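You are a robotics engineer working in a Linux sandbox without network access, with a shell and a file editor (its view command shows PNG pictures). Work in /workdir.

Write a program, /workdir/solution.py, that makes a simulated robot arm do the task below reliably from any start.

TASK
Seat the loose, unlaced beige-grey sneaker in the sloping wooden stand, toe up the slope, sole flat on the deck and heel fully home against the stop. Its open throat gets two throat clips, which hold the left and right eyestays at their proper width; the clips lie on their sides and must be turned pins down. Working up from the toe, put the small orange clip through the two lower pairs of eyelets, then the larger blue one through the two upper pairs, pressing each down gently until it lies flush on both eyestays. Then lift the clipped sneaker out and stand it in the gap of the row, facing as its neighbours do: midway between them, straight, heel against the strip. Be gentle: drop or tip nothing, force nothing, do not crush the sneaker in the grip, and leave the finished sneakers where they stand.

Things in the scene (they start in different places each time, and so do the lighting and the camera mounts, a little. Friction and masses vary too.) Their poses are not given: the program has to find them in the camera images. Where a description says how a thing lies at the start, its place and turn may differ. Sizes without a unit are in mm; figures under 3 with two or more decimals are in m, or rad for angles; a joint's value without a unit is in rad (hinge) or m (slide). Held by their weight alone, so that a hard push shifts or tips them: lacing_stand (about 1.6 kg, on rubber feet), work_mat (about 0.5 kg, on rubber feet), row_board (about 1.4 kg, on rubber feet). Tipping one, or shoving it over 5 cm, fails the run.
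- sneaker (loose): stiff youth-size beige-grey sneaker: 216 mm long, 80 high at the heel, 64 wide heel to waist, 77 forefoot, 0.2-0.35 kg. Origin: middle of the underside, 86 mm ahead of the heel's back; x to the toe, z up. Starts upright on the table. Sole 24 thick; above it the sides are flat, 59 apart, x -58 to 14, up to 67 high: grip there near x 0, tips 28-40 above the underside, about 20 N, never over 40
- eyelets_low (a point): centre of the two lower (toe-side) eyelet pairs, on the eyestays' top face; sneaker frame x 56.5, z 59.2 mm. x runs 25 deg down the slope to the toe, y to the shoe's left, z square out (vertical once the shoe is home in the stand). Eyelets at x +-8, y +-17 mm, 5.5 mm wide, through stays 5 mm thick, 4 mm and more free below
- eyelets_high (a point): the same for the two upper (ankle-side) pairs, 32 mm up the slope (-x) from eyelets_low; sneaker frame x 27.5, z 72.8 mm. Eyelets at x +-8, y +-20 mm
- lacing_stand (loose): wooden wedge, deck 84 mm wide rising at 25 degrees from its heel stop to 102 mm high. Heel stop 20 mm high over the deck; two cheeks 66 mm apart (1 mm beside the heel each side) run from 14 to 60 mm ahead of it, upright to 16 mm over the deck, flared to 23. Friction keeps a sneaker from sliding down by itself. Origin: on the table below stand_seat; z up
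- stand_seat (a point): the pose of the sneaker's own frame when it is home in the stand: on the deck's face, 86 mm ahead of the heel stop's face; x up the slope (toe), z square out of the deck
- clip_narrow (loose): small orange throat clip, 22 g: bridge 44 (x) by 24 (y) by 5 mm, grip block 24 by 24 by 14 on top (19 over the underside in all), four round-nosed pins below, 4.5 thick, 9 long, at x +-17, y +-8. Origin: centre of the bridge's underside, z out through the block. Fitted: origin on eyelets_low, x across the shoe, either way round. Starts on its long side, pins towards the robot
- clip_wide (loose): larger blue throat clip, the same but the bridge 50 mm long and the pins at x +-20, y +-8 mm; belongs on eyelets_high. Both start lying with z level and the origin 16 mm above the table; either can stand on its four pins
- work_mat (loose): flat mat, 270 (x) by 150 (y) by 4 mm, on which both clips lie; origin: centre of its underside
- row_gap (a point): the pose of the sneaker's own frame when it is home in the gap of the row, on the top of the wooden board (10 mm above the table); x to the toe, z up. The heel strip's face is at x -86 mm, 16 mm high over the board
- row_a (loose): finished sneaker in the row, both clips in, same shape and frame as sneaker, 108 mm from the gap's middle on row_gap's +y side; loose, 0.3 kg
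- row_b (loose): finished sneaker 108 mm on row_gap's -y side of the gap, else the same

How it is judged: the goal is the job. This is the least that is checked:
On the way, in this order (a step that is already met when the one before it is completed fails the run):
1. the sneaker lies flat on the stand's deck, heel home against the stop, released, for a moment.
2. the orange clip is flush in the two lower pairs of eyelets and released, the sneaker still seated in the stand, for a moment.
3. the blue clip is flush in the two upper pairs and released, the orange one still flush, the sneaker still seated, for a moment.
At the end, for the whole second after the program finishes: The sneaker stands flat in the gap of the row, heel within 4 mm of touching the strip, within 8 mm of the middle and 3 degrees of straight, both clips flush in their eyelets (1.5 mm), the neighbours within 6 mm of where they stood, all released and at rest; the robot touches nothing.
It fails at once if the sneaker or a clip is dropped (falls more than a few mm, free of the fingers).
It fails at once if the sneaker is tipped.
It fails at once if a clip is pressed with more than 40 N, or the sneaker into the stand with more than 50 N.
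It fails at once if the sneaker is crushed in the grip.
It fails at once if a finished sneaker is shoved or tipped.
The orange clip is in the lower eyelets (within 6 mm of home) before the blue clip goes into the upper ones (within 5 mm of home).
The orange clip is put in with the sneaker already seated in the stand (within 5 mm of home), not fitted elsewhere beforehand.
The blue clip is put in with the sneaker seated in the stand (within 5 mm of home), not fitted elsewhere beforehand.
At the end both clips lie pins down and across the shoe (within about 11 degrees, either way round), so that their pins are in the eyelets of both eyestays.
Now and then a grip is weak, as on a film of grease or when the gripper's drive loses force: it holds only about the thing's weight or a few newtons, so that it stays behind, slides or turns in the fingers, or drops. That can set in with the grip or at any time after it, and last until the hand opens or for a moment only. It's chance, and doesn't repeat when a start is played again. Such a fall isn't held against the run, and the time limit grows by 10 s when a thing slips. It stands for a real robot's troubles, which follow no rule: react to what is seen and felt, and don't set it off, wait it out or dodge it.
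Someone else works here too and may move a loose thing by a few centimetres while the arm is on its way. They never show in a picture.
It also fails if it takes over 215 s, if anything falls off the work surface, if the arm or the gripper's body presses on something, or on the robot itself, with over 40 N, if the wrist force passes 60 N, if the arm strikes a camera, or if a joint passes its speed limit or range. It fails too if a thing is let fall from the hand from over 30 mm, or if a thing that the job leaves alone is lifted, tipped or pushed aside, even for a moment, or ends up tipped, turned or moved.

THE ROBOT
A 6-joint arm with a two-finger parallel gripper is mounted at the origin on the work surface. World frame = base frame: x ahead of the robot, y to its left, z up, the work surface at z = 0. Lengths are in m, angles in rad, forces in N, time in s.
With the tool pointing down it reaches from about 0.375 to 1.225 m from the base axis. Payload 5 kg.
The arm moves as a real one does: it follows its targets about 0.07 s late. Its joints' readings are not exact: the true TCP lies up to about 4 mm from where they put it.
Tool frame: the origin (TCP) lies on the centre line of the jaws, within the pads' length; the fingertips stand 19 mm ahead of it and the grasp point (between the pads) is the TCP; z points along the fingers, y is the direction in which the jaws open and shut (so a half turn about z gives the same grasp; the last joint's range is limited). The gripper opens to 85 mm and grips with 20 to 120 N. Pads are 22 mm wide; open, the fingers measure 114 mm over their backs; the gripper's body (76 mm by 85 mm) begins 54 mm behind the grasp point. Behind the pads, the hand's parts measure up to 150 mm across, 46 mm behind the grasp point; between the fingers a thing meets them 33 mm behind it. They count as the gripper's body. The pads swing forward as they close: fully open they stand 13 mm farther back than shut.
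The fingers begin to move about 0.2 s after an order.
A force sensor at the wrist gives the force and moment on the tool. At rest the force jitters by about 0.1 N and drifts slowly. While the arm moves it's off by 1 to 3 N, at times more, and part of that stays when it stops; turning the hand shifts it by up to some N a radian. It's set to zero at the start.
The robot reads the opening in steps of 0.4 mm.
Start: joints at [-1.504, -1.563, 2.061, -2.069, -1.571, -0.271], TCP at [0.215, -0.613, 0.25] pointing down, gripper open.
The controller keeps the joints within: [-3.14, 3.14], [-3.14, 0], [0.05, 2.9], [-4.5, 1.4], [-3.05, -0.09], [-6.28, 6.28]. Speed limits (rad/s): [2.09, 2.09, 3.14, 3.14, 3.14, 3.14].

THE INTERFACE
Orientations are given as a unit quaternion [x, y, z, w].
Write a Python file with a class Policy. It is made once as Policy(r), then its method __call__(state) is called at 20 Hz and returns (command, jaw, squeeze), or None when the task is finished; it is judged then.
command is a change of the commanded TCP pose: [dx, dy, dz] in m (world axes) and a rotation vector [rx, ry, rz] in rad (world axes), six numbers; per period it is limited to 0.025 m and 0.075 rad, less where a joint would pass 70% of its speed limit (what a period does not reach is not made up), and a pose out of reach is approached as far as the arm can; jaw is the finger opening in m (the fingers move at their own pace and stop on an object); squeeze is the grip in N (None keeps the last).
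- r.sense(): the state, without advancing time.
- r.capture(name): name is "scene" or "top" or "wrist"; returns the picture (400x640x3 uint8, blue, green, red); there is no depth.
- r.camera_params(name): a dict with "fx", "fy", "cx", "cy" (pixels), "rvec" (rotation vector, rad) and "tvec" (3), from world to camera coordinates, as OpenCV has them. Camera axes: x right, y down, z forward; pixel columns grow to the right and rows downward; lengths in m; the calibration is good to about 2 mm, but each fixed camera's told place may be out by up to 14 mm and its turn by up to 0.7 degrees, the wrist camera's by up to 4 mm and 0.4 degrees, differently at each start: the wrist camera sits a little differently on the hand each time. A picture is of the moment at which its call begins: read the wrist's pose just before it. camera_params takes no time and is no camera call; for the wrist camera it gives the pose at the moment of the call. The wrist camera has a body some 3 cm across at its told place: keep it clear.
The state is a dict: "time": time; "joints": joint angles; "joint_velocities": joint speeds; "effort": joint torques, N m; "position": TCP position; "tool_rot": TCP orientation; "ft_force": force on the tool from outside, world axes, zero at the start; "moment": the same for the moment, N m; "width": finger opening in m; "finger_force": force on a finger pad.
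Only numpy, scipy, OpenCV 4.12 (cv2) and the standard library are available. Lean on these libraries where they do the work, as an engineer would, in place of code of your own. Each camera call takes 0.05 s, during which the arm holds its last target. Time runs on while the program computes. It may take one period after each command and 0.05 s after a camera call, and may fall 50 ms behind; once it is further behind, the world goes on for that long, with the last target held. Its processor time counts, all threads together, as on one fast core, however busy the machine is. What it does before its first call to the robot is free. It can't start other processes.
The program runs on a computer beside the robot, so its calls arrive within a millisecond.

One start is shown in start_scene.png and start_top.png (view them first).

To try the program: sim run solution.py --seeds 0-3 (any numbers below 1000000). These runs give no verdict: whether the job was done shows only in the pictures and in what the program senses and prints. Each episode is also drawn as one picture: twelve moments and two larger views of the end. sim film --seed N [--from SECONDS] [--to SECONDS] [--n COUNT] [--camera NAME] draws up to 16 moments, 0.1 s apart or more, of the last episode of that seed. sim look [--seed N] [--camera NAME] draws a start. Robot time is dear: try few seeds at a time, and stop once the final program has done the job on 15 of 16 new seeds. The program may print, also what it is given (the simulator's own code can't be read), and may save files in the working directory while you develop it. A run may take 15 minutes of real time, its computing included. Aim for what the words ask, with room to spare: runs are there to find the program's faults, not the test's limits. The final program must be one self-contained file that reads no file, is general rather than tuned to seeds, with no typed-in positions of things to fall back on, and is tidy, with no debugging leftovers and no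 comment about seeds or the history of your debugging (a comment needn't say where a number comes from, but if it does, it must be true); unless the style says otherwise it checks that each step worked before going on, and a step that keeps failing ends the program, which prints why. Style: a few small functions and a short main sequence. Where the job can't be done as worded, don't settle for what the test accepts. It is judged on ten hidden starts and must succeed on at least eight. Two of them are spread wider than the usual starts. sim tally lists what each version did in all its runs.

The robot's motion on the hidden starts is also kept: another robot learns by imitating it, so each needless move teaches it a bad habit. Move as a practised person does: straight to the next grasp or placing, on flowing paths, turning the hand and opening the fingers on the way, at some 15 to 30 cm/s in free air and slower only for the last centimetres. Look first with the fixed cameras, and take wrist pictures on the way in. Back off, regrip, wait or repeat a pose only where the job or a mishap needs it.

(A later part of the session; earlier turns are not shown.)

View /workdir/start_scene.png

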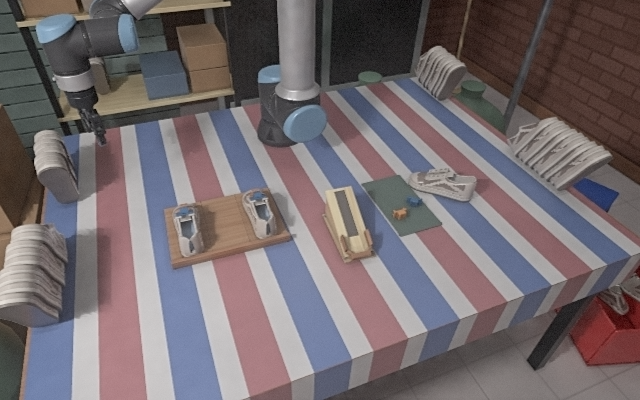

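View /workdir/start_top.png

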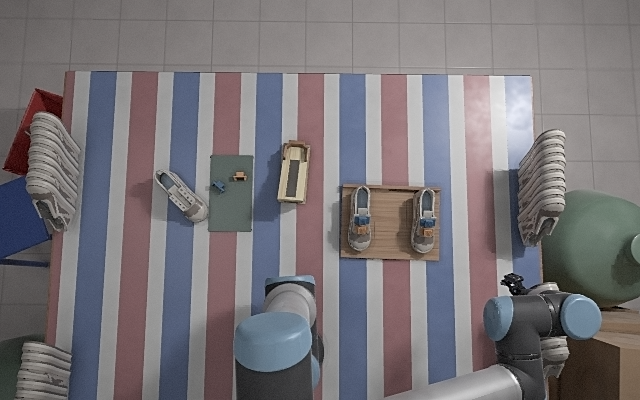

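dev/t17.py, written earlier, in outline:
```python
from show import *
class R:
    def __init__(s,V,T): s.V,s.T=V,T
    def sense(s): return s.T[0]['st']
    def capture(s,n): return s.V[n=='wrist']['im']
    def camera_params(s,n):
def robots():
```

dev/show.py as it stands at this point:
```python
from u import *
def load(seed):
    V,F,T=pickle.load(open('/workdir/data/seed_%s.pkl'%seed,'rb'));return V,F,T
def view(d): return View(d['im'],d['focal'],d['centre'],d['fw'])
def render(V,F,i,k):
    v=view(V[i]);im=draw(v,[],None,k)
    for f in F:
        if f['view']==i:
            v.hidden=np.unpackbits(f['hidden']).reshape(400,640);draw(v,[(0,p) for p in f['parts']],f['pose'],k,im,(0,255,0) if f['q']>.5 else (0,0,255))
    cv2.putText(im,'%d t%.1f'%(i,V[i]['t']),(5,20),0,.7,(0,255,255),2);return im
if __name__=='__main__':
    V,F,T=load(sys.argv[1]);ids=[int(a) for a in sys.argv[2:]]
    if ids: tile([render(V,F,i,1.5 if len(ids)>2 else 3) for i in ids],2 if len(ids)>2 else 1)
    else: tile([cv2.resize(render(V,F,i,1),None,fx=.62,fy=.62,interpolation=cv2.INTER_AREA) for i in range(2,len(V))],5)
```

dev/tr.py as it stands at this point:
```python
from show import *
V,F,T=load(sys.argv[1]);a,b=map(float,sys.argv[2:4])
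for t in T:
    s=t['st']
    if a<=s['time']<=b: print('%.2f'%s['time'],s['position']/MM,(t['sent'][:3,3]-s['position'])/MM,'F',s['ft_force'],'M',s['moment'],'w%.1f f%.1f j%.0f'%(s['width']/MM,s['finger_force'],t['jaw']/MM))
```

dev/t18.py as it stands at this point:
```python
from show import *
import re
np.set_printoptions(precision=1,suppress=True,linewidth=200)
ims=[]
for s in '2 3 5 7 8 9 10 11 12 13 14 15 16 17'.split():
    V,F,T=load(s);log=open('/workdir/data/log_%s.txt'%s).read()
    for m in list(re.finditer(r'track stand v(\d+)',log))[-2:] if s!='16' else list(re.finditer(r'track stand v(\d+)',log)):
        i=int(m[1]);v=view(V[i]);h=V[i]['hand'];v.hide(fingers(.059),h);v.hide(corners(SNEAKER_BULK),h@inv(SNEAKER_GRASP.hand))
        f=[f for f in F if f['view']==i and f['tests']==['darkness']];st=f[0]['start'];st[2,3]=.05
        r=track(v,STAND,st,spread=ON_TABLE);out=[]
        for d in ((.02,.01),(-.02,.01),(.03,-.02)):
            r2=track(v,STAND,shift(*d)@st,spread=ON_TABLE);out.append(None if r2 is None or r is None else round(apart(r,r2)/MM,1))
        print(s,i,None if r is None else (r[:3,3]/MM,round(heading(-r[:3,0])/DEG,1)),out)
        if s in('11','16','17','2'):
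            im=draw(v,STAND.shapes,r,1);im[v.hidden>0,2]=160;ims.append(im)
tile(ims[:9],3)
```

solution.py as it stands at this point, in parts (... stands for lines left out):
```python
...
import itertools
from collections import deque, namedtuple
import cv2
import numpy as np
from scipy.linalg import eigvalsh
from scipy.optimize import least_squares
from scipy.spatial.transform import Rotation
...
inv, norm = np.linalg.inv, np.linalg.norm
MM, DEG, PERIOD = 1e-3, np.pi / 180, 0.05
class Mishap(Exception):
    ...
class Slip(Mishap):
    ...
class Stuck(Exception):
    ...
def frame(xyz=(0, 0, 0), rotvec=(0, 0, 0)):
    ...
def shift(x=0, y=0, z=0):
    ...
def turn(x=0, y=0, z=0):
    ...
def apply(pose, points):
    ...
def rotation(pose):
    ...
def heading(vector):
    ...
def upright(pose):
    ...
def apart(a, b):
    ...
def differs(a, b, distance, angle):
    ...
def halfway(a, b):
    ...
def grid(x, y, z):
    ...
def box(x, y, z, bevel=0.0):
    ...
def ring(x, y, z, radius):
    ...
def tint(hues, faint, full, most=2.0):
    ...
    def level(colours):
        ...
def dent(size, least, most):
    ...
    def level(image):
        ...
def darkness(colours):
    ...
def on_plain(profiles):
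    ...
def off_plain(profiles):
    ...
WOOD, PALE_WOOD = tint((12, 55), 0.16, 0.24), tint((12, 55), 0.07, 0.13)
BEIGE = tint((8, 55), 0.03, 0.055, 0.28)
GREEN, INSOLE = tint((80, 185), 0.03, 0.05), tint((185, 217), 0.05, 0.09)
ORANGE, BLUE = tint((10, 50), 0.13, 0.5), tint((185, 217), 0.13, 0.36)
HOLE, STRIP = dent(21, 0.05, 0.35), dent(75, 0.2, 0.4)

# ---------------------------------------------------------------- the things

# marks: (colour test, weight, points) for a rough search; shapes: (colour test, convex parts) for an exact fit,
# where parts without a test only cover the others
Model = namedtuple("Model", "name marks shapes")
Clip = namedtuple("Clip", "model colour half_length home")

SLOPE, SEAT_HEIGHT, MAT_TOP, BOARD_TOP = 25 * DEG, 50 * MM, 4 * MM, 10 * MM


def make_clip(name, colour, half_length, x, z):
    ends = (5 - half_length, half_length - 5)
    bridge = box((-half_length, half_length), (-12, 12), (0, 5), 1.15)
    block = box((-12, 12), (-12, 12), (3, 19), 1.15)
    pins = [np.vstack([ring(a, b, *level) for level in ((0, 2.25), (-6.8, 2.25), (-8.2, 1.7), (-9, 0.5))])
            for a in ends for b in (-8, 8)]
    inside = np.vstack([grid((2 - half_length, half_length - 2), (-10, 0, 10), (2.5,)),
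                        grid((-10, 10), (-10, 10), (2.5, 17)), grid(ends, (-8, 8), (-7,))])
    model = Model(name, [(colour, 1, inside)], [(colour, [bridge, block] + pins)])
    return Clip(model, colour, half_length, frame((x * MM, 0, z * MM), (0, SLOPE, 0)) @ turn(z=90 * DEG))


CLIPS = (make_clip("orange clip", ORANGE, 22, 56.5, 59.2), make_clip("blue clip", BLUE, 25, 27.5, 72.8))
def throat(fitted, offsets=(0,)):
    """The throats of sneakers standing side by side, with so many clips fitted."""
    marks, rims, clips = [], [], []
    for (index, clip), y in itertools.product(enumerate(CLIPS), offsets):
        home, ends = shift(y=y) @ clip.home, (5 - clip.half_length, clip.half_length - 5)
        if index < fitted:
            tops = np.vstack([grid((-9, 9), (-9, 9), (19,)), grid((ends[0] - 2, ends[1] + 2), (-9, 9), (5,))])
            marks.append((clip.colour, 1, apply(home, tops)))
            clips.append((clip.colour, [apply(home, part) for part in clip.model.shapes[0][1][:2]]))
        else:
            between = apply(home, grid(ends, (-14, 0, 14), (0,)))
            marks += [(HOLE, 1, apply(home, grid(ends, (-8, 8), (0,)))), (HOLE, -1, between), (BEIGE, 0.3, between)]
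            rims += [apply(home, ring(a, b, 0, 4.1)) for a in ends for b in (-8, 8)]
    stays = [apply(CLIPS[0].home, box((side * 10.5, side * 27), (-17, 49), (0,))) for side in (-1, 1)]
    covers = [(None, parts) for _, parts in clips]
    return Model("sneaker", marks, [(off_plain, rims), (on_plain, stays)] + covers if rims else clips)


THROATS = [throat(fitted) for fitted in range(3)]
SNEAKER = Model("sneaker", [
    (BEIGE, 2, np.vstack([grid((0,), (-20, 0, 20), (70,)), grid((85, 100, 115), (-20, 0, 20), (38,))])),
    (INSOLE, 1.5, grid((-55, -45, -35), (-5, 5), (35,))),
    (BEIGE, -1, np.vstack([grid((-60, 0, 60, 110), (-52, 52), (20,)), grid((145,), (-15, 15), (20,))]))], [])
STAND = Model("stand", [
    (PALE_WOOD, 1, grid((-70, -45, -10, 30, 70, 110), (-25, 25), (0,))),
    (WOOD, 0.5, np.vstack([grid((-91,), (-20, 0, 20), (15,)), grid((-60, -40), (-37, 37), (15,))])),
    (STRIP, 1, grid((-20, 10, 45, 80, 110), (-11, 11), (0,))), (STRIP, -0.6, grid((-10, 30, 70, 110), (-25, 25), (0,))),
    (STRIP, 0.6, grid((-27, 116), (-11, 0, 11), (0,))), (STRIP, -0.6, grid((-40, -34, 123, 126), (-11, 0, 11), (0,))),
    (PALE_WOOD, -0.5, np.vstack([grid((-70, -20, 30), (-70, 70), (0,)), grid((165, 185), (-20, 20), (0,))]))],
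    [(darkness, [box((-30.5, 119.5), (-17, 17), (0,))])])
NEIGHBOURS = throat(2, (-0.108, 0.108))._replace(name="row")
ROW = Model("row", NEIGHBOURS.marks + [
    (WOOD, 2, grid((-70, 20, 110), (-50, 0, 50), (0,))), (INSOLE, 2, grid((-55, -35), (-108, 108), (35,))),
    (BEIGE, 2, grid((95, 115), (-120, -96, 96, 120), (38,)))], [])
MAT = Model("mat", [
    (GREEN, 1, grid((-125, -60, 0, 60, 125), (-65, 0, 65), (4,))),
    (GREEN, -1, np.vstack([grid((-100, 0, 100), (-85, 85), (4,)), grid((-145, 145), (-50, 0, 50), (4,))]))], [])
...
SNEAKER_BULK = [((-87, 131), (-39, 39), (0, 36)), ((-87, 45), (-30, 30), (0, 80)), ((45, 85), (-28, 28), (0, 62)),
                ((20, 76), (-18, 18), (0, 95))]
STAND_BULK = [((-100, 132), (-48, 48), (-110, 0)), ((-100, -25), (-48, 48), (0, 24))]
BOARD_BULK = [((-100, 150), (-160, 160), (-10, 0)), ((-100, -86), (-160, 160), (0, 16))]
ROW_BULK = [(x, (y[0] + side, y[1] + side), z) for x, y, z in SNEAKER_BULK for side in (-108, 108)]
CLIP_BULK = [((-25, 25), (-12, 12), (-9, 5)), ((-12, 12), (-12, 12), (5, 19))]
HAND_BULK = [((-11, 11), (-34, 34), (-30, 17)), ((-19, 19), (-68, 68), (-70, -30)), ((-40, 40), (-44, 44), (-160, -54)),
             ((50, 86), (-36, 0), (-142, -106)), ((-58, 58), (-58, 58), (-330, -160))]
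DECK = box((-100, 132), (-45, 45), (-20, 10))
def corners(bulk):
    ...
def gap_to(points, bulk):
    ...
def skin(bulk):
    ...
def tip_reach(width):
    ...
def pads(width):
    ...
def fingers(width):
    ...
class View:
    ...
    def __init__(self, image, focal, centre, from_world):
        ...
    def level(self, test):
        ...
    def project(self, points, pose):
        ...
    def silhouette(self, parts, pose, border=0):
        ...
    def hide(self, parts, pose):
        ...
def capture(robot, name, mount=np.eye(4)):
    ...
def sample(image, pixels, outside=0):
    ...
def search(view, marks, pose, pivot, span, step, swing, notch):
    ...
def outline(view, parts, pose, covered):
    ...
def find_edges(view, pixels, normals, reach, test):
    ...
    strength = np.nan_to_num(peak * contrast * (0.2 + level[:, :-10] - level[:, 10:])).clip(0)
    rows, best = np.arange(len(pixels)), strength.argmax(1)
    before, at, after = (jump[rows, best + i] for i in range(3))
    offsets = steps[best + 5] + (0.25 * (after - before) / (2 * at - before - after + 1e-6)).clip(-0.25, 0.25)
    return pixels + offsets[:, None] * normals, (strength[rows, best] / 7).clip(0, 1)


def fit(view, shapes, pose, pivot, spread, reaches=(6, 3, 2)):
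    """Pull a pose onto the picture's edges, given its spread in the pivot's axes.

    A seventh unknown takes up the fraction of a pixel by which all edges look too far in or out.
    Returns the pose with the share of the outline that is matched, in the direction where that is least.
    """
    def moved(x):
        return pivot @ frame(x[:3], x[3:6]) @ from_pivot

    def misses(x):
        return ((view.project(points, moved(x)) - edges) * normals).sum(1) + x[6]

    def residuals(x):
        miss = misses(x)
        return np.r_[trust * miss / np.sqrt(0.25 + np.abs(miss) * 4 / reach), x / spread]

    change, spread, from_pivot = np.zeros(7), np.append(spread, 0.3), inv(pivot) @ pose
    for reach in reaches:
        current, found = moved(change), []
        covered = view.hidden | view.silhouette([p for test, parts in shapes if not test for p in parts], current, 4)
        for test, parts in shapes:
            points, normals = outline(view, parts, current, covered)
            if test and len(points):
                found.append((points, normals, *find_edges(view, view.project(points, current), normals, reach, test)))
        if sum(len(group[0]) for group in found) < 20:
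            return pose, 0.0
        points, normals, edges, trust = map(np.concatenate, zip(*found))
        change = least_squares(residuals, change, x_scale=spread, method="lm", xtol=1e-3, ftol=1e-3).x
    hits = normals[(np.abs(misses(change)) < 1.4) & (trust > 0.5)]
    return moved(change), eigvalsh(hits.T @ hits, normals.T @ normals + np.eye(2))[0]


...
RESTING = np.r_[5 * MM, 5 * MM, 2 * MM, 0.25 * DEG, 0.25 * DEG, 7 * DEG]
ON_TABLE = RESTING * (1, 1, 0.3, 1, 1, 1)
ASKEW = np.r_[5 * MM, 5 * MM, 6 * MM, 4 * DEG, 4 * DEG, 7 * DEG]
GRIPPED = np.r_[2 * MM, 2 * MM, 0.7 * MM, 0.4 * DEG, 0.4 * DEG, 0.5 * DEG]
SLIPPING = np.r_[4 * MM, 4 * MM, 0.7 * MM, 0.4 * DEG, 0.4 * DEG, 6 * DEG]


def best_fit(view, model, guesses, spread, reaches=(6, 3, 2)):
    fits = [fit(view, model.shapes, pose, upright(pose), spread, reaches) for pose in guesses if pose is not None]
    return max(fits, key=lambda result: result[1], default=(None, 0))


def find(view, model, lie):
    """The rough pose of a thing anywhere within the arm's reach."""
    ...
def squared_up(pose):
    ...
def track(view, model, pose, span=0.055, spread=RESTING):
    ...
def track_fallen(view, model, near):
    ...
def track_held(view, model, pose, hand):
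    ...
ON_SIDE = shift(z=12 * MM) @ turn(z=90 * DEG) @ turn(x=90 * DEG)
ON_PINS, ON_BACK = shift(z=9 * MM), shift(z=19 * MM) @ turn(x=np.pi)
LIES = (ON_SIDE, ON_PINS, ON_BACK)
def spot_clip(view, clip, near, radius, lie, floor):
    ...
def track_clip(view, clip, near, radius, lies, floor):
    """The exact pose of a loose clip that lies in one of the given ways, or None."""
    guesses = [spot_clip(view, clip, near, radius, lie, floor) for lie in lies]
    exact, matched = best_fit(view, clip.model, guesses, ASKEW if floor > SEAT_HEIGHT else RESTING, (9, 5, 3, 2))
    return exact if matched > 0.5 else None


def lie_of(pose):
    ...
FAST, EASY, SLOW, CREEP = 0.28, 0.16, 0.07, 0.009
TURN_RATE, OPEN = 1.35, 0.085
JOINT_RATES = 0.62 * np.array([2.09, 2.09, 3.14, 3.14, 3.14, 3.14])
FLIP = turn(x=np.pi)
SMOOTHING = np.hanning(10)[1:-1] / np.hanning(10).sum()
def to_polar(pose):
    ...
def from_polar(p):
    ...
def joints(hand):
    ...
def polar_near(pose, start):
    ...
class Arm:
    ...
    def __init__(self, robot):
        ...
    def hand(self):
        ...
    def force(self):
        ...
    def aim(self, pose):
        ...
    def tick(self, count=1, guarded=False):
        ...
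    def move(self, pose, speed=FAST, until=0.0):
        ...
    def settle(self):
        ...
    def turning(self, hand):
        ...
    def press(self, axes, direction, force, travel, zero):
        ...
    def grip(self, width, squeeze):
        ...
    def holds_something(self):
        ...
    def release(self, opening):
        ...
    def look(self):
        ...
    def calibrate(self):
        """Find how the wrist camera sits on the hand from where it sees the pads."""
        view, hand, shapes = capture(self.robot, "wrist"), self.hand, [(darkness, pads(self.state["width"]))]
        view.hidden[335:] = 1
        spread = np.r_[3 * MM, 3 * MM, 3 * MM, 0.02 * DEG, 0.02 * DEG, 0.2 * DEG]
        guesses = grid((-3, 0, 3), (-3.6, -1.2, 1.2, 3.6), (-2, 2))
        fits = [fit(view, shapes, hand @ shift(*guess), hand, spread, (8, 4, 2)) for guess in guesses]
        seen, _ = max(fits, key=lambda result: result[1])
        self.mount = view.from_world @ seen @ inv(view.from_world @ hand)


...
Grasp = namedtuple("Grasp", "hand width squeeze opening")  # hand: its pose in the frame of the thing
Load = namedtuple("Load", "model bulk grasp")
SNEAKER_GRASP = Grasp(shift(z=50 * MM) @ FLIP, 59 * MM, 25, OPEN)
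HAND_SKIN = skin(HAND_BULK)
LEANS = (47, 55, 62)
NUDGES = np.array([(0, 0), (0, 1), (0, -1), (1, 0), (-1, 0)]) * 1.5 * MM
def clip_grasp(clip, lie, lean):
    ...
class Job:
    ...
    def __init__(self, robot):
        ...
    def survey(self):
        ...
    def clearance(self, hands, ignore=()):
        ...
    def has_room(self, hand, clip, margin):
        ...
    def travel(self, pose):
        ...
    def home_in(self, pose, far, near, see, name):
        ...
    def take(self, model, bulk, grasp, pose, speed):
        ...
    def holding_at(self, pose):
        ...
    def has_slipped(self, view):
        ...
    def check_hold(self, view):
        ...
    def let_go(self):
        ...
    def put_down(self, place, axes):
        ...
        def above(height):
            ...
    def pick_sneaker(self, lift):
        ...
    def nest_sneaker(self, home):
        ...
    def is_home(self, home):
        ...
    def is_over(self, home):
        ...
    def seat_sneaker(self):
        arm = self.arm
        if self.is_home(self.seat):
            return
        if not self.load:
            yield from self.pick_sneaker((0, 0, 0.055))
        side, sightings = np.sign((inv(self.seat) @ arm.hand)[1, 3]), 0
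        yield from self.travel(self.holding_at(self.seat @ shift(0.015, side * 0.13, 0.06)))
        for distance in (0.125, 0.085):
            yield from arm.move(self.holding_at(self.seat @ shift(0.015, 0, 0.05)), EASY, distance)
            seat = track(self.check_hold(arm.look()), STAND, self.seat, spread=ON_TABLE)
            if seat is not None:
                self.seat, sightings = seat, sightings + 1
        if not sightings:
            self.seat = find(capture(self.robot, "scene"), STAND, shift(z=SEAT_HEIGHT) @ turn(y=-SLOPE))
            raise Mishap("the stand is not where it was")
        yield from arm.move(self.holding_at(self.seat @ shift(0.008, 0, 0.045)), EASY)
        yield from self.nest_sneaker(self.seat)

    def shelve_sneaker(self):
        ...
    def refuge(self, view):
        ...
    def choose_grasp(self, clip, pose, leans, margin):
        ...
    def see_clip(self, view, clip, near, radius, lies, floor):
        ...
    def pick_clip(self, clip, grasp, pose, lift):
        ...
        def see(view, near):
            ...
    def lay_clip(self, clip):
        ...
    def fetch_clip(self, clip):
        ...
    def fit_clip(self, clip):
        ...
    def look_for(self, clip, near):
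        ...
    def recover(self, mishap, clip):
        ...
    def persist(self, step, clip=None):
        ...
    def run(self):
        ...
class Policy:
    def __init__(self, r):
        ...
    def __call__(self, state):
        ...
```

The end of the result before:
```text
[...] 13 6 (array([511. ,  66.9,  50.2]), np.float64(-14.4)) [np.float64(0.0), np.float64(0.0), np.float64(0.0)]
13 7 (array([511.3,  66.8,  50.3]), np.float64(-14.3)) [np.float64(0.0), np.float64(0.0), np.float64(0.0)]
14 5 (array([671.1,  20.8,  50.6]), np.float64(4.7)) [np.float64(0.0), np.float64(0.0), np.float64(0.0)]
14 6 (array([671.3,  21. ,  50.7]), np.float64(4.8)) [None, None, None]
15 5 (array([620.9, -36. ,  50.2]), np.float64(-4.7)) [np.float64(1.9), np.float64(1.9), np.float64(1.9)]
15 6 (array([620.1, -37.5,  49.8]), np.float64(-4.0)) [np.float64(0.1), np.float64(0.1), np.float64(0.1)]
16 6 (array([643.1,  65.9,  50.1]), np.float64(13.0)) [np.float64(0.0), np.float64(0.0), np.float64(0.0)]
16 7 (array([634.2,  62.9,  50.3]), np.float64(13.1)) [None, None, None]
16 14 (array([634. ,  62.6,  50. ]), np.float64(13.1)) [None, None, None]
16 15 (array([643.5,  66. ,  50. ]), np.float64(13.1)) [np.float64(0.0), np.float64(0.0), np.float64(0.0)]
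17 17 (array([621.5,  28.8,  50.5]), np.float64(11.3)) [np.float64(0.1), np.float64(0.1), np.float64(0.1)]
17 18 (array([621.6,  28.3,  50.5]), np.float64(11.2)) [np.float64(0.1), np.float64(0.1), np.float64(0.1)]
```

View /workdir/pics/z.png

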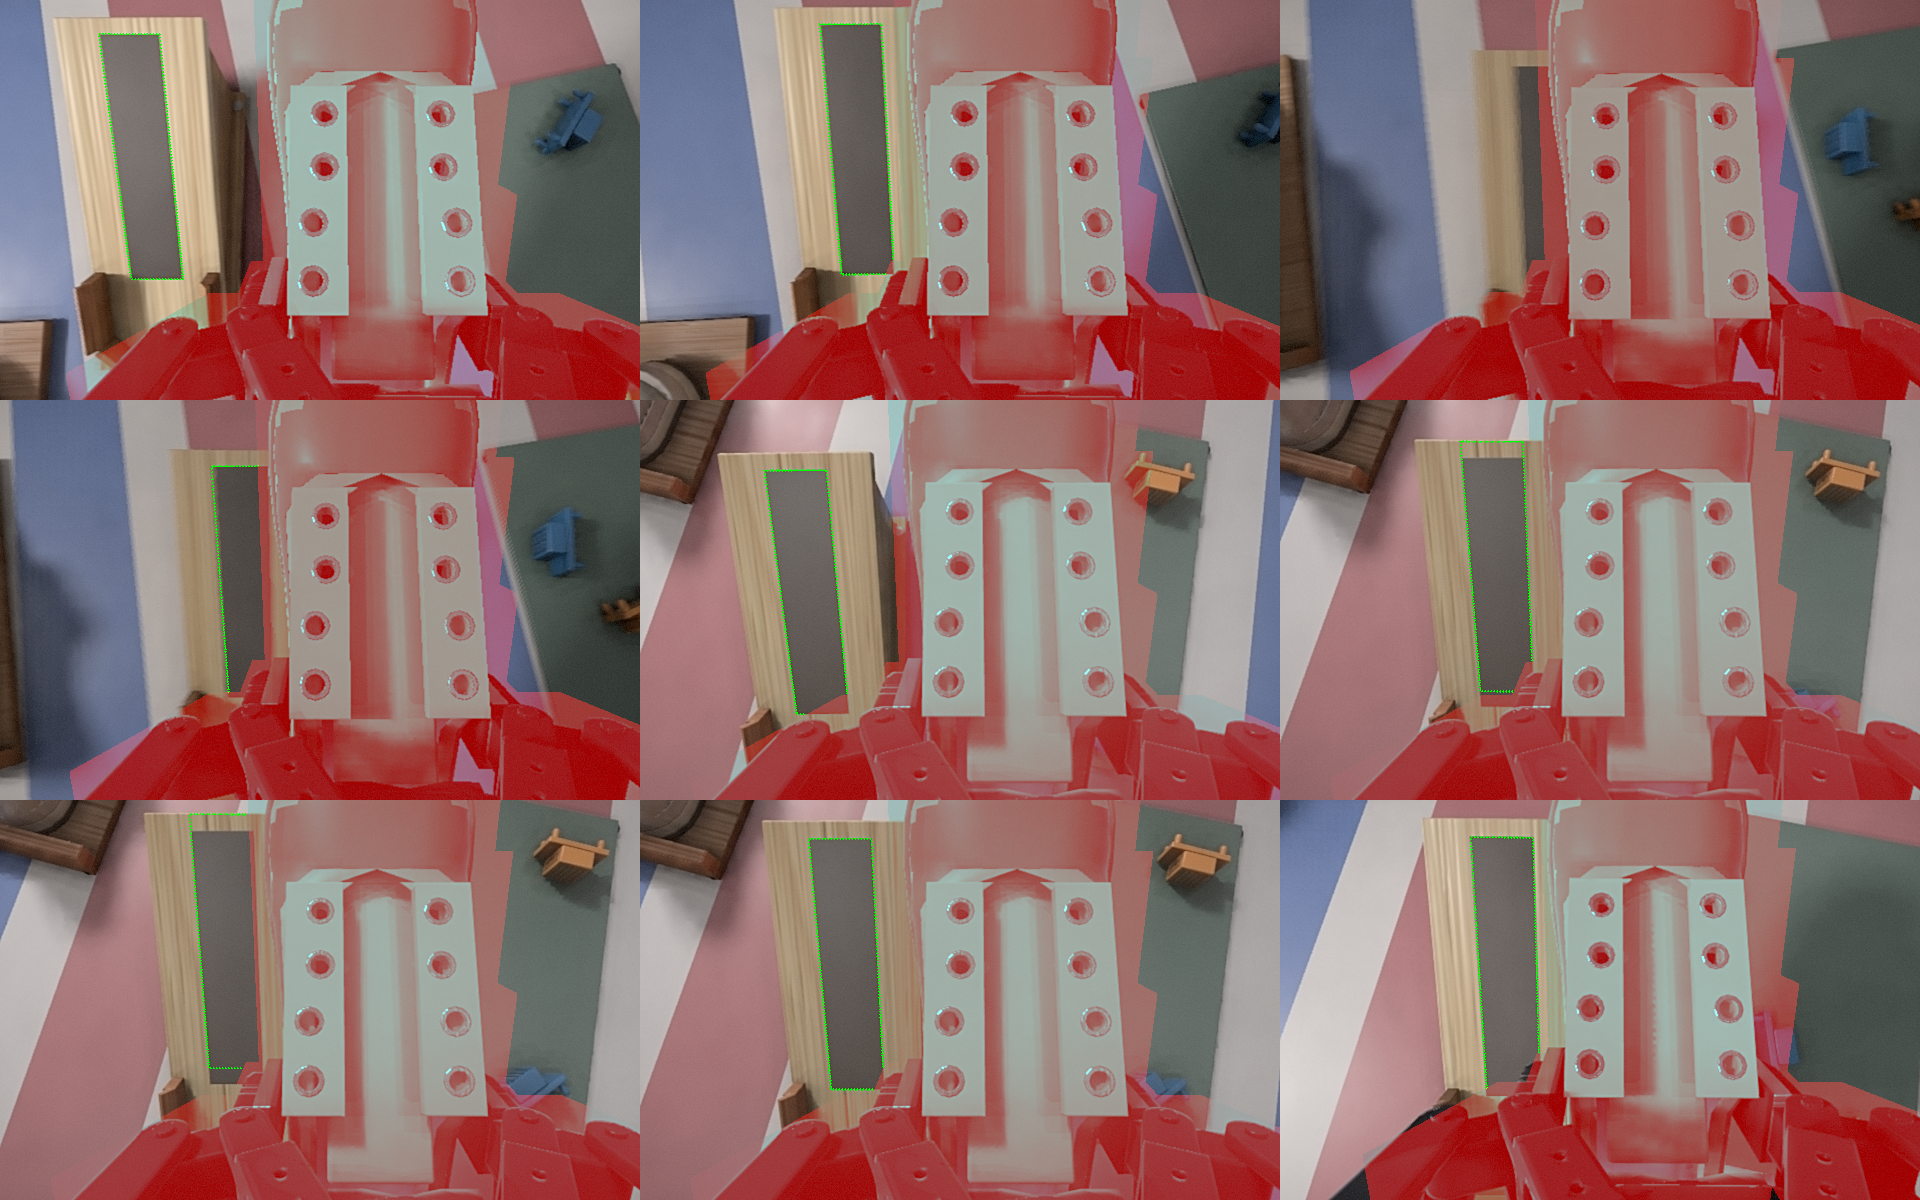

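```bash
cd /workdir && python3 - <<'E'
s=open('solution.py').read()
def rep(a,b,n=1):
    global s
    assert s.count(a)==1,a
    s=s.replace(a,b)
rep("[(darkness, [box((-30.5, 119.5)","[(lambda colours: darkness(colours) * PALE_WOOD(colours), [box((-30.5, 119.5)")
rep("(0.125, 0.085)","(0.128, 0.1)")
open('solution.py','w').write(s)
E
cd dev; sed -i "s/out.append(None if r2 is None or r is None else round(apart(r,r2)\/MM,1))/out.append(None if r2 is None or r is None else float(round(apart(r,r2)\/MM,1)))/" t18.py; python3 t18.py | awk '{print}' ; cat > t19.py <<'E'
from t17 import *
of=S.fit;log=[];oe=S.eigvalsh;last=[0]
def ee(a,b):
    last[0]=np.trace(a)/np.trace(b);return oe(a,b)
S.eigvalsh=ee
def ff(*a):
    r=of(*a);log.append(r+(last[0],));return r
S.fit=ff
for s,r in robots():
    a=Arm(r);log.clear();a.calibrate();b=max(log,key=lambda r:r[1]);o=[r for r in log if apart(r[0],b[0])>1*MM]
    o1=max(o,key=lambda r:r[1]);print(s,(inv(a.hand)@b[0])[:3,3]/MM,'%.2f %.2f'%b[1:],(inv(a.hand)@o1[0])[:3,3]/MM,'%.2f %.2f'%o1[1:],'%.2f'%max(r[2] for r in o))
E
python3 t19.py
```

```text
2 5 (array([463.1, -61.8,  50.7]), np.float64(-13.0)) [0.0, 0.0, 0.0]
2 6 (array([463.4, -61.9,  50.6]), np.float64(-12.9)) [0.2, 0.2, 0.2]
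3 14 (array([439. , -80.8,  50.9]), np.float64(6.0)) [0.0, 0.0, 0.0]
3 15 (array([438.7, -80.9,  50.2]), np.float64(6.1)) [0.0, 0.0, 0.0]
5 5 (array([496. , 105.1,  51. ]), np.float64(-11.8)) [0.1, 0.1, 0.1]
5 6 (array([496.1, 105.3,  50.8]), np.float64(-11.7)) [0.0, 0.0, 0.0]
7 7 (array([633.5,  47.8,  50.4]), np.float64(9.0)) [0.0, 0.0, 0.0]
7 8 (array([633.7,  47.8,  50.5]), np.float64(9.1)) [0.0, 0.0, 0.0]
8 7 (array([448.8,  50.1,  50.6]), np.float64(-3.9)) [0.0, 0.0, 0.0]
8 8 (array([449.1,  50.1,  50.4]), np.float64(-3.8)) [0.0, 0.0, 0.0]
9 7 (array([598.7, -56.5,  50.5]), np.float64(-10.8)) [0.0, 0.0, 0.0]
9 8 (array([598.8, -56.4,  50.4]), np.float64(-10.6)) [0.0, 0.0, 0.0]
10 11 (array([550.8,  18. ,  50.7]), np.float64(3.1)) [0.0, 0.0, 0.0]
10 12 (array([551. ,  18.3,  50.8]), np.float64(3.3)) [0.0, 0.0, 0.0]
11 20 None [None, None, None]
11 21 (array([542.9, -49. ,  50. ]), np.float64(-9.3)) [0.0, 0.0, 0.0]
12 5 (array([470.5,  89.7,  50.6]), np.float64(-11.4)) [0.0, 0.0, 0.0]
12 6 (array([470.8,  89.8,  50.6]), np.float64(-11.2)) [0.0, 0.0, 0.0]
13 6 (array([511. ,  66.9,  50.2]), np.float64(-14.4)) [0.0, 0.0, 0.0]
13 7 (array([511.3,  66.8,  50.3]), np.float64(-14.3)) [0.0, 0.0, 0.0]
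14 5 (array([671.1,  20.8,  50.6]), np.float64(4.7)) [0.0, 0.0, 0.0]
14 6 (array([671.3,  21. ,  50.7]), np.float64(4.8)) [None, None, None]
15 5 (array([620.8, -36. ,  50.1]), np.float64(-5.1)) [1.8, 1.8, 1.8]
15 6 (array([619.8, -37.5,  49.5]), np.float64(-4.2)) [0.3, 0.3, 0.3]
16 6 (array([643.1,  65.9,  50.1]), np.float64(13.0)) [0.0, 0.0, 0.0]
16 7 None [None, None, None]
16 14 None [None, None, None]
16 15 (array([643.5,  66. ,  49.9]), np.float64(13.1)) [0.0, 0.0, 0.0]
17 17 (array([621.5,  28.8,  50.5]), np.float64(11.3)) [0.1, 0.1, 0.1]
17 18 (array([621.6,  28.3,  50.5]), np.float64(11.2)) [0.1, 0.1, 0.1]
14 [-0.7  1.3 -0.7] 0.61 0.65 [-3.8  4.8  6. ] 0.56 0.59 0.60
15 [ 1.7 -3.2 -2.4] 0.68 0.70 [-1.6 -0.1  4.4] 0.46 0.51 0.51
16 [-1.1 -0.3 -2.2] 0.66 0.68 [-4.5  2.9  4.3] 0.53 0.59 0.59
17 [ 3.2 -0.2 -2.6] 0.65 0.69 [ 2.6  0.3 -1.5] 0.47 0.54 0.54
.pkl [-0.5 -2.3 -0.6] 0.66 0.67 [-3.9  0.9  6.4] 0.52 0.57 0.57
.pkl [-1.1  1.7 -0.9] 0.68 0.74 [-4.6  0.6  4.3] 0.47 0.52 0.54
.pkl [ 1.2  0.6 -1.3] 0.67 0.73 [-2.1  4.1  5.1] 0.59 0.63 0.63
.pkl [-2.   1.   0.6] 0.69 0.74 [-1.   1.4 -1.4] 0.63 0.67 0.67
.pkl [2.  0.5 3.2] 0.63 0.73 [2.2 0.7 1.4] 0.53 0.64 0.64
.pkl [3.8 1.3 1.6] 0.64 0.75 [ 4.4  1.6 -0.6] 0.48 0.58 0.58
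.pkl [ 0.9  1.7 -2.8] 0.65 0.66 [-2.2  0.6  2.4] 0.48 0.52 0.52
.pkl [ 0.9 -0.7 -0.8] 0.66 0.67 [-2.4  2.5  5.8] 0.49 0.55 0.56
.pkl [-0.1 -1.  -0.8] 0.68 0.70 [-3.4  2.2  5.6] 0.57 0.60 0.60
.pkl [ 1.1  2.  -1.2] 0.69 0.78 [ 4.3 -0.5 -6.3] 0.45 0.53 0.53
.pkl [-1.2 -2.1  2.1] 0.65 0.69 [-4.   1.4  7.6] 0.40 0.46 0.46
.pkl [-2.   1.5  1.1] 0.70 0.77 [-1.2  1.9 -1.1] 0.56 0.60 0.60
.pkl [ 2.3  0.1 -2.4] 0.69 0.73 [-1.1  3.5  4.4] 0.53 0.56 0.56
.pkl [ 1.   2.4 -2.1] 0.66 0.71 [ 4.3 -0.2 -7.1] 0.40 0.51 0.51
```

```bash
cd /workdir && python3 - <<'E'
s=open('solution.py').read()
a="        seen, _ = max(fits, key=lambda result: result[1])\n"
assert a in s
s=s.replace(a,"        seen, _ = max(fits, key=lambda result: (apart(result[0], hand) < 6 * MM, result[1]))\n")
open('solution.py','w').write(s)
E
cd dev; python3 - <<'E'
from show import *
ims=[]
for s,i in (('14',6),('16',7),('15',5)):
    V,F,T=load(s);v=view(V[i]);h=V[i]['hand'];v.hide(fingers(.059),h);v.hide(corners(SNEAKER_BULK),h@inv(SNEAKER_GRASP.hand))
    st=shift(.02,.01)@[f for f in F if f['view']==i and f['tests']==['darkness']][0]['start']
    r,sc=search(v,STAND.marks,st,upright(st),.055,2.5*MM,25*DEG,5*DEG);e,q=best_fit(v,STAND,[r],ON_TABLE);print(sc,q)
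    im=draw(v,STAND.shapes,r,1,col=(0,0,255));draw(v,STAND.shapes,e,1,im)
    ims+=[im]+[cv2.cvtColor(np.uint8(v.level(t)*255),8) for t in (STRIP,PALE_WOOD)]
tile(ims,3)
E
```

View /workdir/pics/z.png

```text
0.6613782693748362 0.6731178031973266
0.5805247152457014 0.030180265038942063
0.7036071941256523 0.6716830804085325
```

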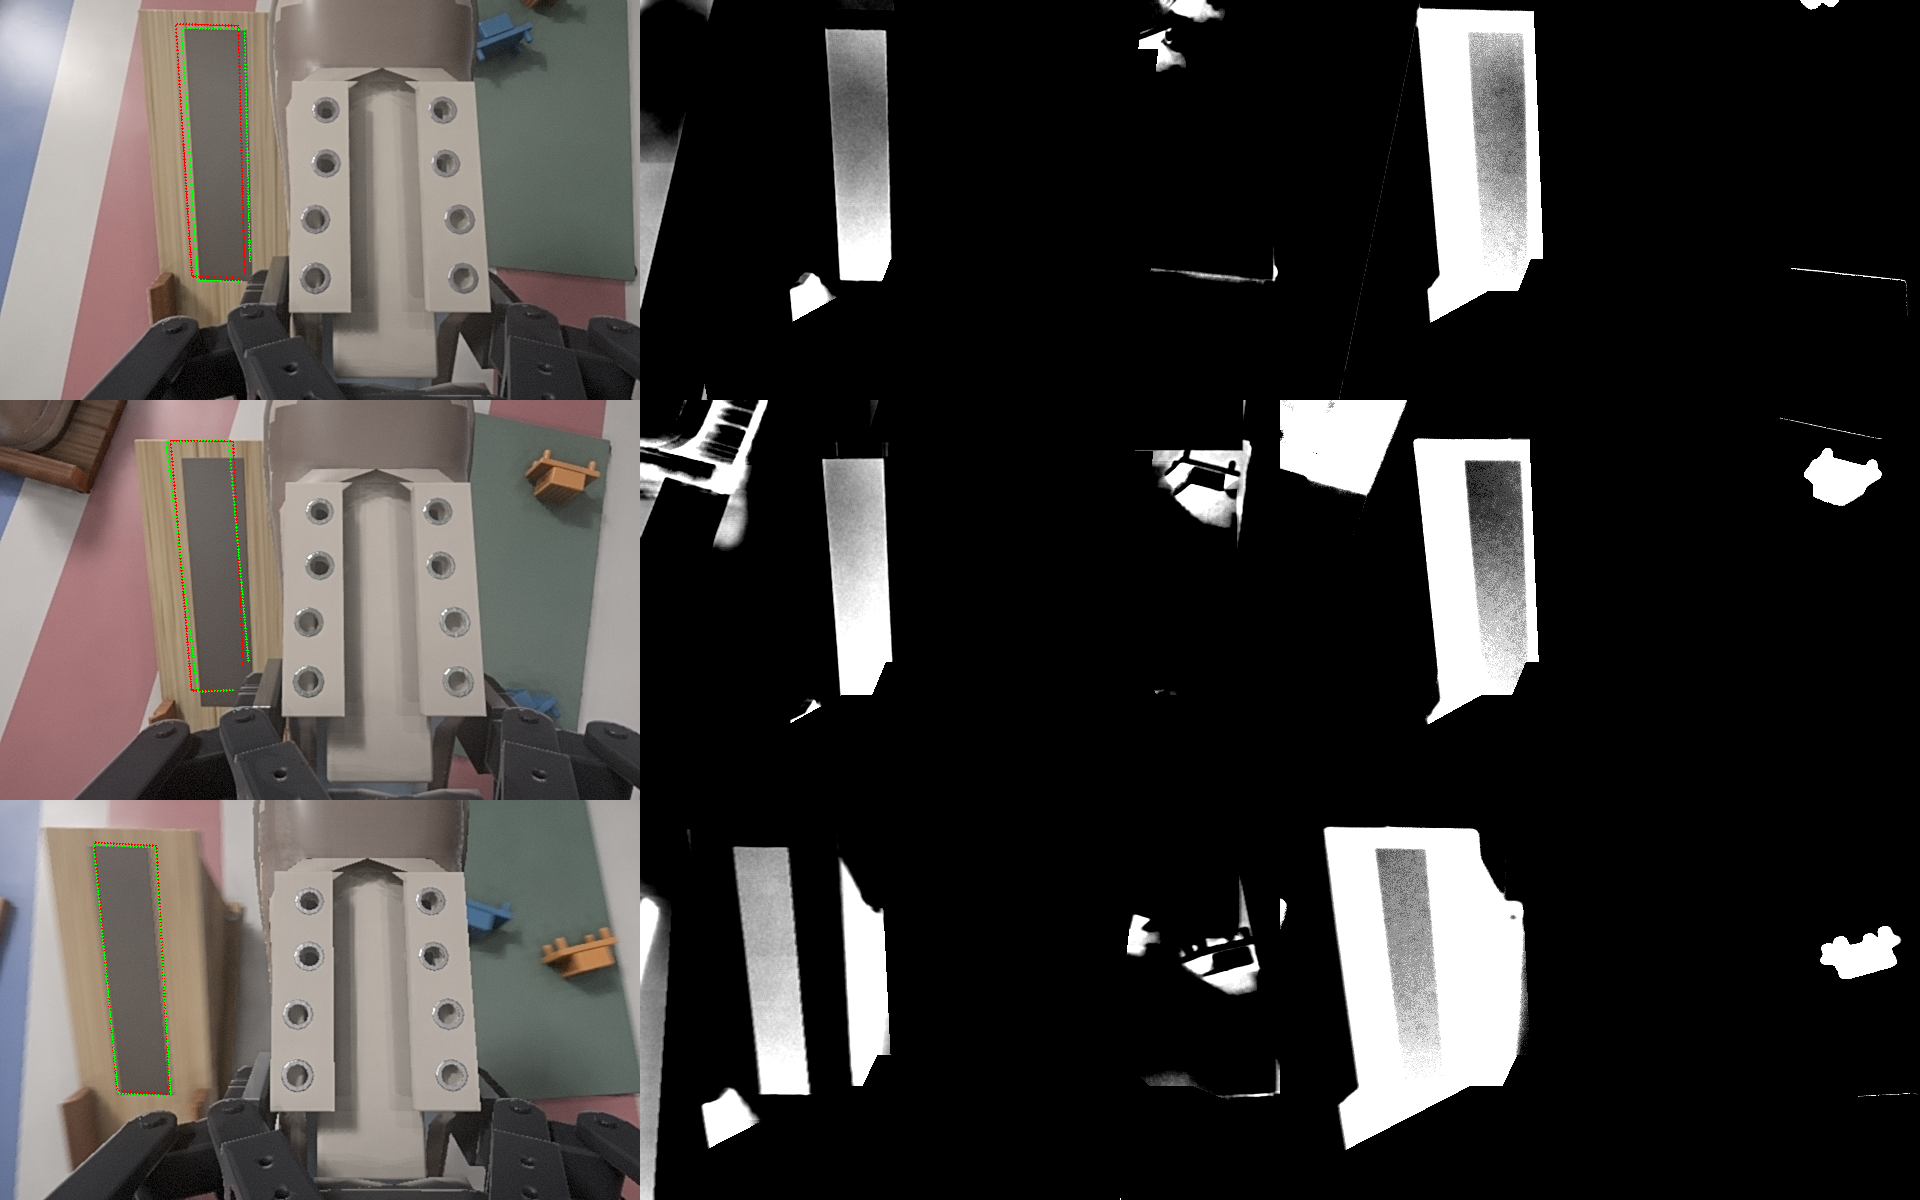

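```bash
cd /workdir && python3 - <<'E'
s=open('solution.py').read()
def rep(a,b,n=1):
    global s
    assert s.count(a)==1,a
    s=s.replace(a,b)
rep('''# where parts without a test only cover the others
Model = namedtuple("Model", "name marks shapes")''','''# where parts without a test only cover the others; reaches: how many pixels off each round of the fit looks for edges
Model = namedtuple("Model", "name marks shapes reaches", defaults=[(), (6, 3, 2)])''')
rep("[(colour, [bridge, block] + pins)])","[(colour, [bridge, block] + pins)], (9, 5, 3, 2))")
rep("(-17, 17), (0,))])])","(-17, 17), (0,))])], (13, 6, 3, 2))")
rep("spread, reaches=(6, 3, 2)):\n    \"\"\"Pull","spread, reaches):\n    \"\"\"Pull")
rep("def best_fit(view, model, guesses, spread, reaches=(6, 3, 2)):","def best_fit(view, model, guesses, spread):")
rep("upright(pose), spread, reaches) for pose","upright(pose), spread, model.reaches) for pose")
rep("else RESTING, (9, 5, 3, 2))","else RESTING)")
s=s.replace("(20,))]))], [])","(20,))]))])").replace("(38,)))], [])","(38,)))])").replace("(4,))]))], [])","(4,))]))])")
open('solution.py','w').write(s)
E
cd dev; python3 t18.py | grep -v "\[0.[01], 0.[01], 0.[01]\]"; python3 tr.py 10 29.4 30.5 | cut -c1-6,88-; python3 tr.py 15 30.8 31.8 | cut -c1-6,88-; sed -n '/22.52/,/52.17/p' ../data/log_12.txt | cut -c1-150;  sed -n '/23.4 s/,/39.23/p' ../data/log_10.txt | cut -c1-150
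```

```text
11 20 None [None, None, None]
16 7 (array([643. ,  65.9,  49.9]), np.float64(13.1)) [None, None, None]
29.44 0.01] w40.1 f0.0 j12
29.49 0.  ] w40.1 f0.0 j12
29.54 0.  ] w40.1 f0.0 j12
29.59 0.01] w40.1 f0.0 j12
29.64 1] w40.1 f0.0 j12
29.69  ] w34.0 f0.0 j12
29.74  ] w26.7 f0.0 j12
29.79 0.09] w22.5 f39.1 j12
29.84 0.06] w22.5 f39.1 j12
29.89 5] w22.5 f39.0 j12
29.94 5] w22.5 f39.0 j12
29.99 0.  ] w22.5 f39.0 j12
30.04 1] w23.3 f13.6 j12
30.09 1] w23.7 f3.4 j12
30.14 0.01] w24.1 f1.4 j12
30.19 0.  ] w24.1 f0.9 j12
30.24  ] w23.7 f0.7 j12
30.29 2] w21.4 f0.0 j12
30.34 0.01] w13.8 f0.0 j12
30.39 0.  ] w12.2 f0.0 j12
30.44 0.  ] w11.8 f0.0 j50
30.49 0.  ] w11.8 f0.0 j50
30.84 0.01] w40.1 f0.0 j12
30.89 0.01] w40.1 f0.0 j12
30.94 0.  ] w40.1 f0.0 j12
30.99 0.01] w34.0 f0.0 j12
31.04 0.  ] w26.7 f0.0 j12
31.09 0.24] w22.5 f39.9 j12
31.14 0.16] w22.5 f40.0 j12
31.19 0.16] w22.5 f40.0 j12
31.24 0.13] w22.5 f39.9 j12
31.29 0.02] w22.5 f39.8 j12
31.34 0.01] w23.7 f13.5 j12
31.39 0.01] w24.1 f3.4 j12
31.44 0.  ] w24.1 f1.3 j12
31.49 0.  ] w24.1 f1.0 j12
31.54 0.03] w24.1 f0.6 j12
31.59 0.01] w23.7 f0.7 j12
31.64 0.  ] w20.6 f0.0 j12
31.69 0.  ] w13.0 f0.0 j12
31.74 0.01] w12.2 f0.0 j50
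31.79 0.01] w11.8 f0.0 j50
    22.52  press (0, 0, -1) True moved [  0.    0.4 -10.8] F [ 0.6  1.1 11.9] lag [-0.  -0.2 -0.7]
    22.52  held orange clip v14 s1.00 q0.84 [ 0.  -1.4 -0.6] [-0.1  0.1  0. ] 3ms
    25.57  see blue clip v15 s1.00 q0.82 [-10.6  -0.2  -1. ] [-0. -1.  0.] z15.8 42ms
    26.07  see blue clip v16 s1.00 q0.85 [ 0.2 -0.  -0.2] [-0.   0.6 -0.1] z15.8 43ms
    27.27  grip w22.5 f39.8 off [ 0.   0.  -0.2] [-0. -0. -0.] F [0.9 0.3 2.1] q [-0.  -1.   1.8 -1.7 -1.3 -2.8]
    27.4 s: the grip has given way
    29.23  see blue clip v17 s1.00 q0.00 None 3ms
    29.23  see blue clip v17 s1.00 q0.87 [-5.3 -0.6 43.3] [-99.5 -99.5  43.3] z16.0 119ms
    29.45  see blue clip v18 s1.00 q0.81 [0.1 0.3 0.2] [0.  0.1 0. ] z16.3 43ms
    29.95  see blue clip v19 s1.00 q0.84 [ 0.3  0.  -0.3] [-0.   0.1 -0. ] z16.4 43ms
    31.15  grip w22.5 f39.5 off [-0.   0.  -0.2] [-0. -0. -0.] F [0.9 0.1 2.3] q [-0.  -1.   1.8 -1.6 -1.3 -2.8]
    31.40  held blue clip v20 s1.00 q0.82 [-0.2  0.3  0. ] [-0.1 -0.  -0. ] 7ms
    33.70  held blue clip v21 s1.00 q0.98 [ 0.1  0.1 -0. ] [-0.1 -0.2 -0. ] 4ms
    33.70  track sneaker v21 s0.81 q0.80 [ 0.4 -0.4  0.4] [-0.1 -0.3 -0.2] z50.3 51ms
    34.00  held blue clip v22 s0.81 q0.72 [0.1 0.2 0. ] [-0.1 -0.1  0. ] 19ms
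    34.00  track sneaker v22 s0.91 q0.85 [ 0.1  0.2 -0.5] [ 0.2 -0.   0.3] z49.8 42ms
    36.15  press (0, 0, -1) True moved [  0.    0.  -10.9] F [-0.2 -0.8 10.3] lag [-0.   0.  -0.7]
    36.15  held blue clip v23 s0.91 q0.89 [ 0.  -0.7 -0.2] [-0.3 -0.  -0.2] 3ms
    39.35  track sneaker v24 s1.00 q0.77 [ 0.3  0.  -0.2] [-0.1 -0.1 -0.2] z49.8 37ms
    39.75  track sneaker v25 s1.00 q0.87 [ 0.1 -0.2 -1.8] [ 0.1 -0.   0.1] z48.2 31ms
    41.00  grip w58.8 f29.2 off [-0.   0.  -0.1] [-0. -0. -0.] F [0.  1.4 2.8] q [-0.2 -1.5  2.2 -1.9 -1.6 -3.1]
    41.40  held sneaker v26 s1.00 q0.79 [-0.3  0.1  3.1] [0.2 0.6 0. ] 11ms
    43.05  held sneaker v27 s1.00 q0.61 [-4.4 -0.4 -1.6] [-0.1  4.1  0. ] 27ms
    43.0 s: the sneaker has slipped in the fingers
    43.50  held sneaker v28 s1.00 q0.68 [-0.  0.  0.] [-0.4  0.   0. ] 27ms
    43.50  track row v28 s0.77 q0.75 [1.4 7.3 0.7] [ 0.1 -0.2 -0.3] z10.7 63ms
    45.85  press (0, 0, -1) True moved [-0.1  0.1 -6.9] F [ 2.2 -1.5 11.5] lag [-0.1  0.1 -0.5]
    47.57  track sneaker v30 s1.00 q0.76 [-0.1 -1.3  0.1] [-1.   0.2  0. ] z9.8 35ms
    47.97  track sneaker v31 s1.00 q0.91 [ 0.1 -0.1  0.5] [0. 0. 0.] z10.3 43ms
    49.22  grip w58.8 f28.1 off [-0.1 -0.1 -0.1] [ 0. -0.  0.] F [0.5 0.4 1.7] q [-0.7 -1.3  2.2 -2.4 -1.6 -3.8]
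    49.62  held sneaker v32 s1.00 q0.79 [-0.1 -0.   0.7] [0.2 0.3 0.1] 12ms
    50.02  held sneaker v33 s1.00 q0.79 [-0.1  0.1  0.3] [0.2 0.1 0. ] 11ms
    50.02  track row v33 s0.84 q0.66 [ 0.3  9.4 -2.9] [ 0.8 -0.1 -0.5] z7.1 71ms
    50.32  held sneaker v34 s0.84 q0.79 [-0.1 -0.1  0.2] [ 0.   0.1 -0. ] 7ms
    50.32  track row v34 s0.72 q0.79 [ 1.1 -2.3  3.3] [-0.8 -0.1  0.2] z10.4 57ms
    50.77  held sneaker v35 s0.72 q0.78 [-0.1  0.4  0.1] [0.3 0.1 0. ] 27ms
    52.17  press (0, 0, -1) True moved [-0.1  0.1 -2.8] F [ 1.1 -0.6  6.2] lag [-0.1  0.  -0.4]
    23.4 s: the grip has given way
    23.76  held orange clip v18 s1.00 q0.73 [-0.1 -0.4  0.3] [-0.6  0.1  0. ] 23ms
    26.41  press (0, 0, -1) True moved [  0.1   0.  -11.4] F [-0.2 -0.7  8. ] lag [-0.  -0.  -0.6]
    27.91  see orange clip v19 s1.00 q0.00 None 11ms
    27.91  see orange clip v19 s1.00 q0.91 [14.2 -0.8 22.6] [-99.7 -99.8  43. ] z16.7 123ms
    28.19  see orange clip v20 s1.00 q0.83 [0.  0.6 0.3] [-0.  -0.1  0. ] z17.2 43ms
    28.69  see orange clip v21 s1.00 q0.89 [ 0.2  0.1 -0. ] [ 0. -0.  0.] z17.4 39ms
    29.89  grip w22.5 f39.0 off [ 0.   0.  -0.2] [-0. -0. -0.] F [1.1 0.  2.3] q [ 0.  -1.1  1.9 -1.6 -1.4  3.3]
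    30.0 s: the grip has given way
    31.84  see orange clip v22 s1.00 q0.00 None 16ms
    31.84  see orange clip v22 s1.00 q0.84 [-6.4 -0.8 44.2] [-99.6 -98.9  42.3] z16.4 123ms
    32.08  see orange clip v23 s1.00 q0.90 [-0.   0.5  0.3] [ 0.   0.3 -0. ] z16.9 51ms
    32.58  see orange clip v24 s1.00 q0.94 [ 0.3 -0.1 -0.2] [ 0.  -0.1 -0. ] z16.8 51ms
    33.77  grip w22.5 f39.1 off [ 0.   0.  -0.2] [-0. -0. -0.] F [ 0.8 -0.2  2.3] q [ 0.  -1.1  1.9 -1.6 -1.4  3.3]
    34.02  held orange clip v25 s1.00 q0.74 [-0.1  0.2 -0.1] [-0.  -0.3 -0.1] 19ms
    36.77  held orange clip v26 s1.00 q0.93 [ 0.2 -0.2 -0.3] [-0.3 -0.1 -0. ] 7ms
    36.77  track sneaker v26 s1.00 q0.93 [-0.5  0.2  0.5] [-0.   0.1 -0.3] z49.8 47ms
    37.08  held orange clip v27 s1.00 q0.95 [ 0.  -0.2 -0.1] [-0.2 -0.1 -0.1] 7ms
    37.08  track sneaker v27 s1.00 q0.95 [-0.  -0.   0.1] [ 0. -0.  0.] z49.9 36ms
    39.23  press (0, 0, -1) True moved [  0.    0.1 -11.2] F [-0.3 -0.4 10.7] lag [-0.  -0.  -0.5]
```

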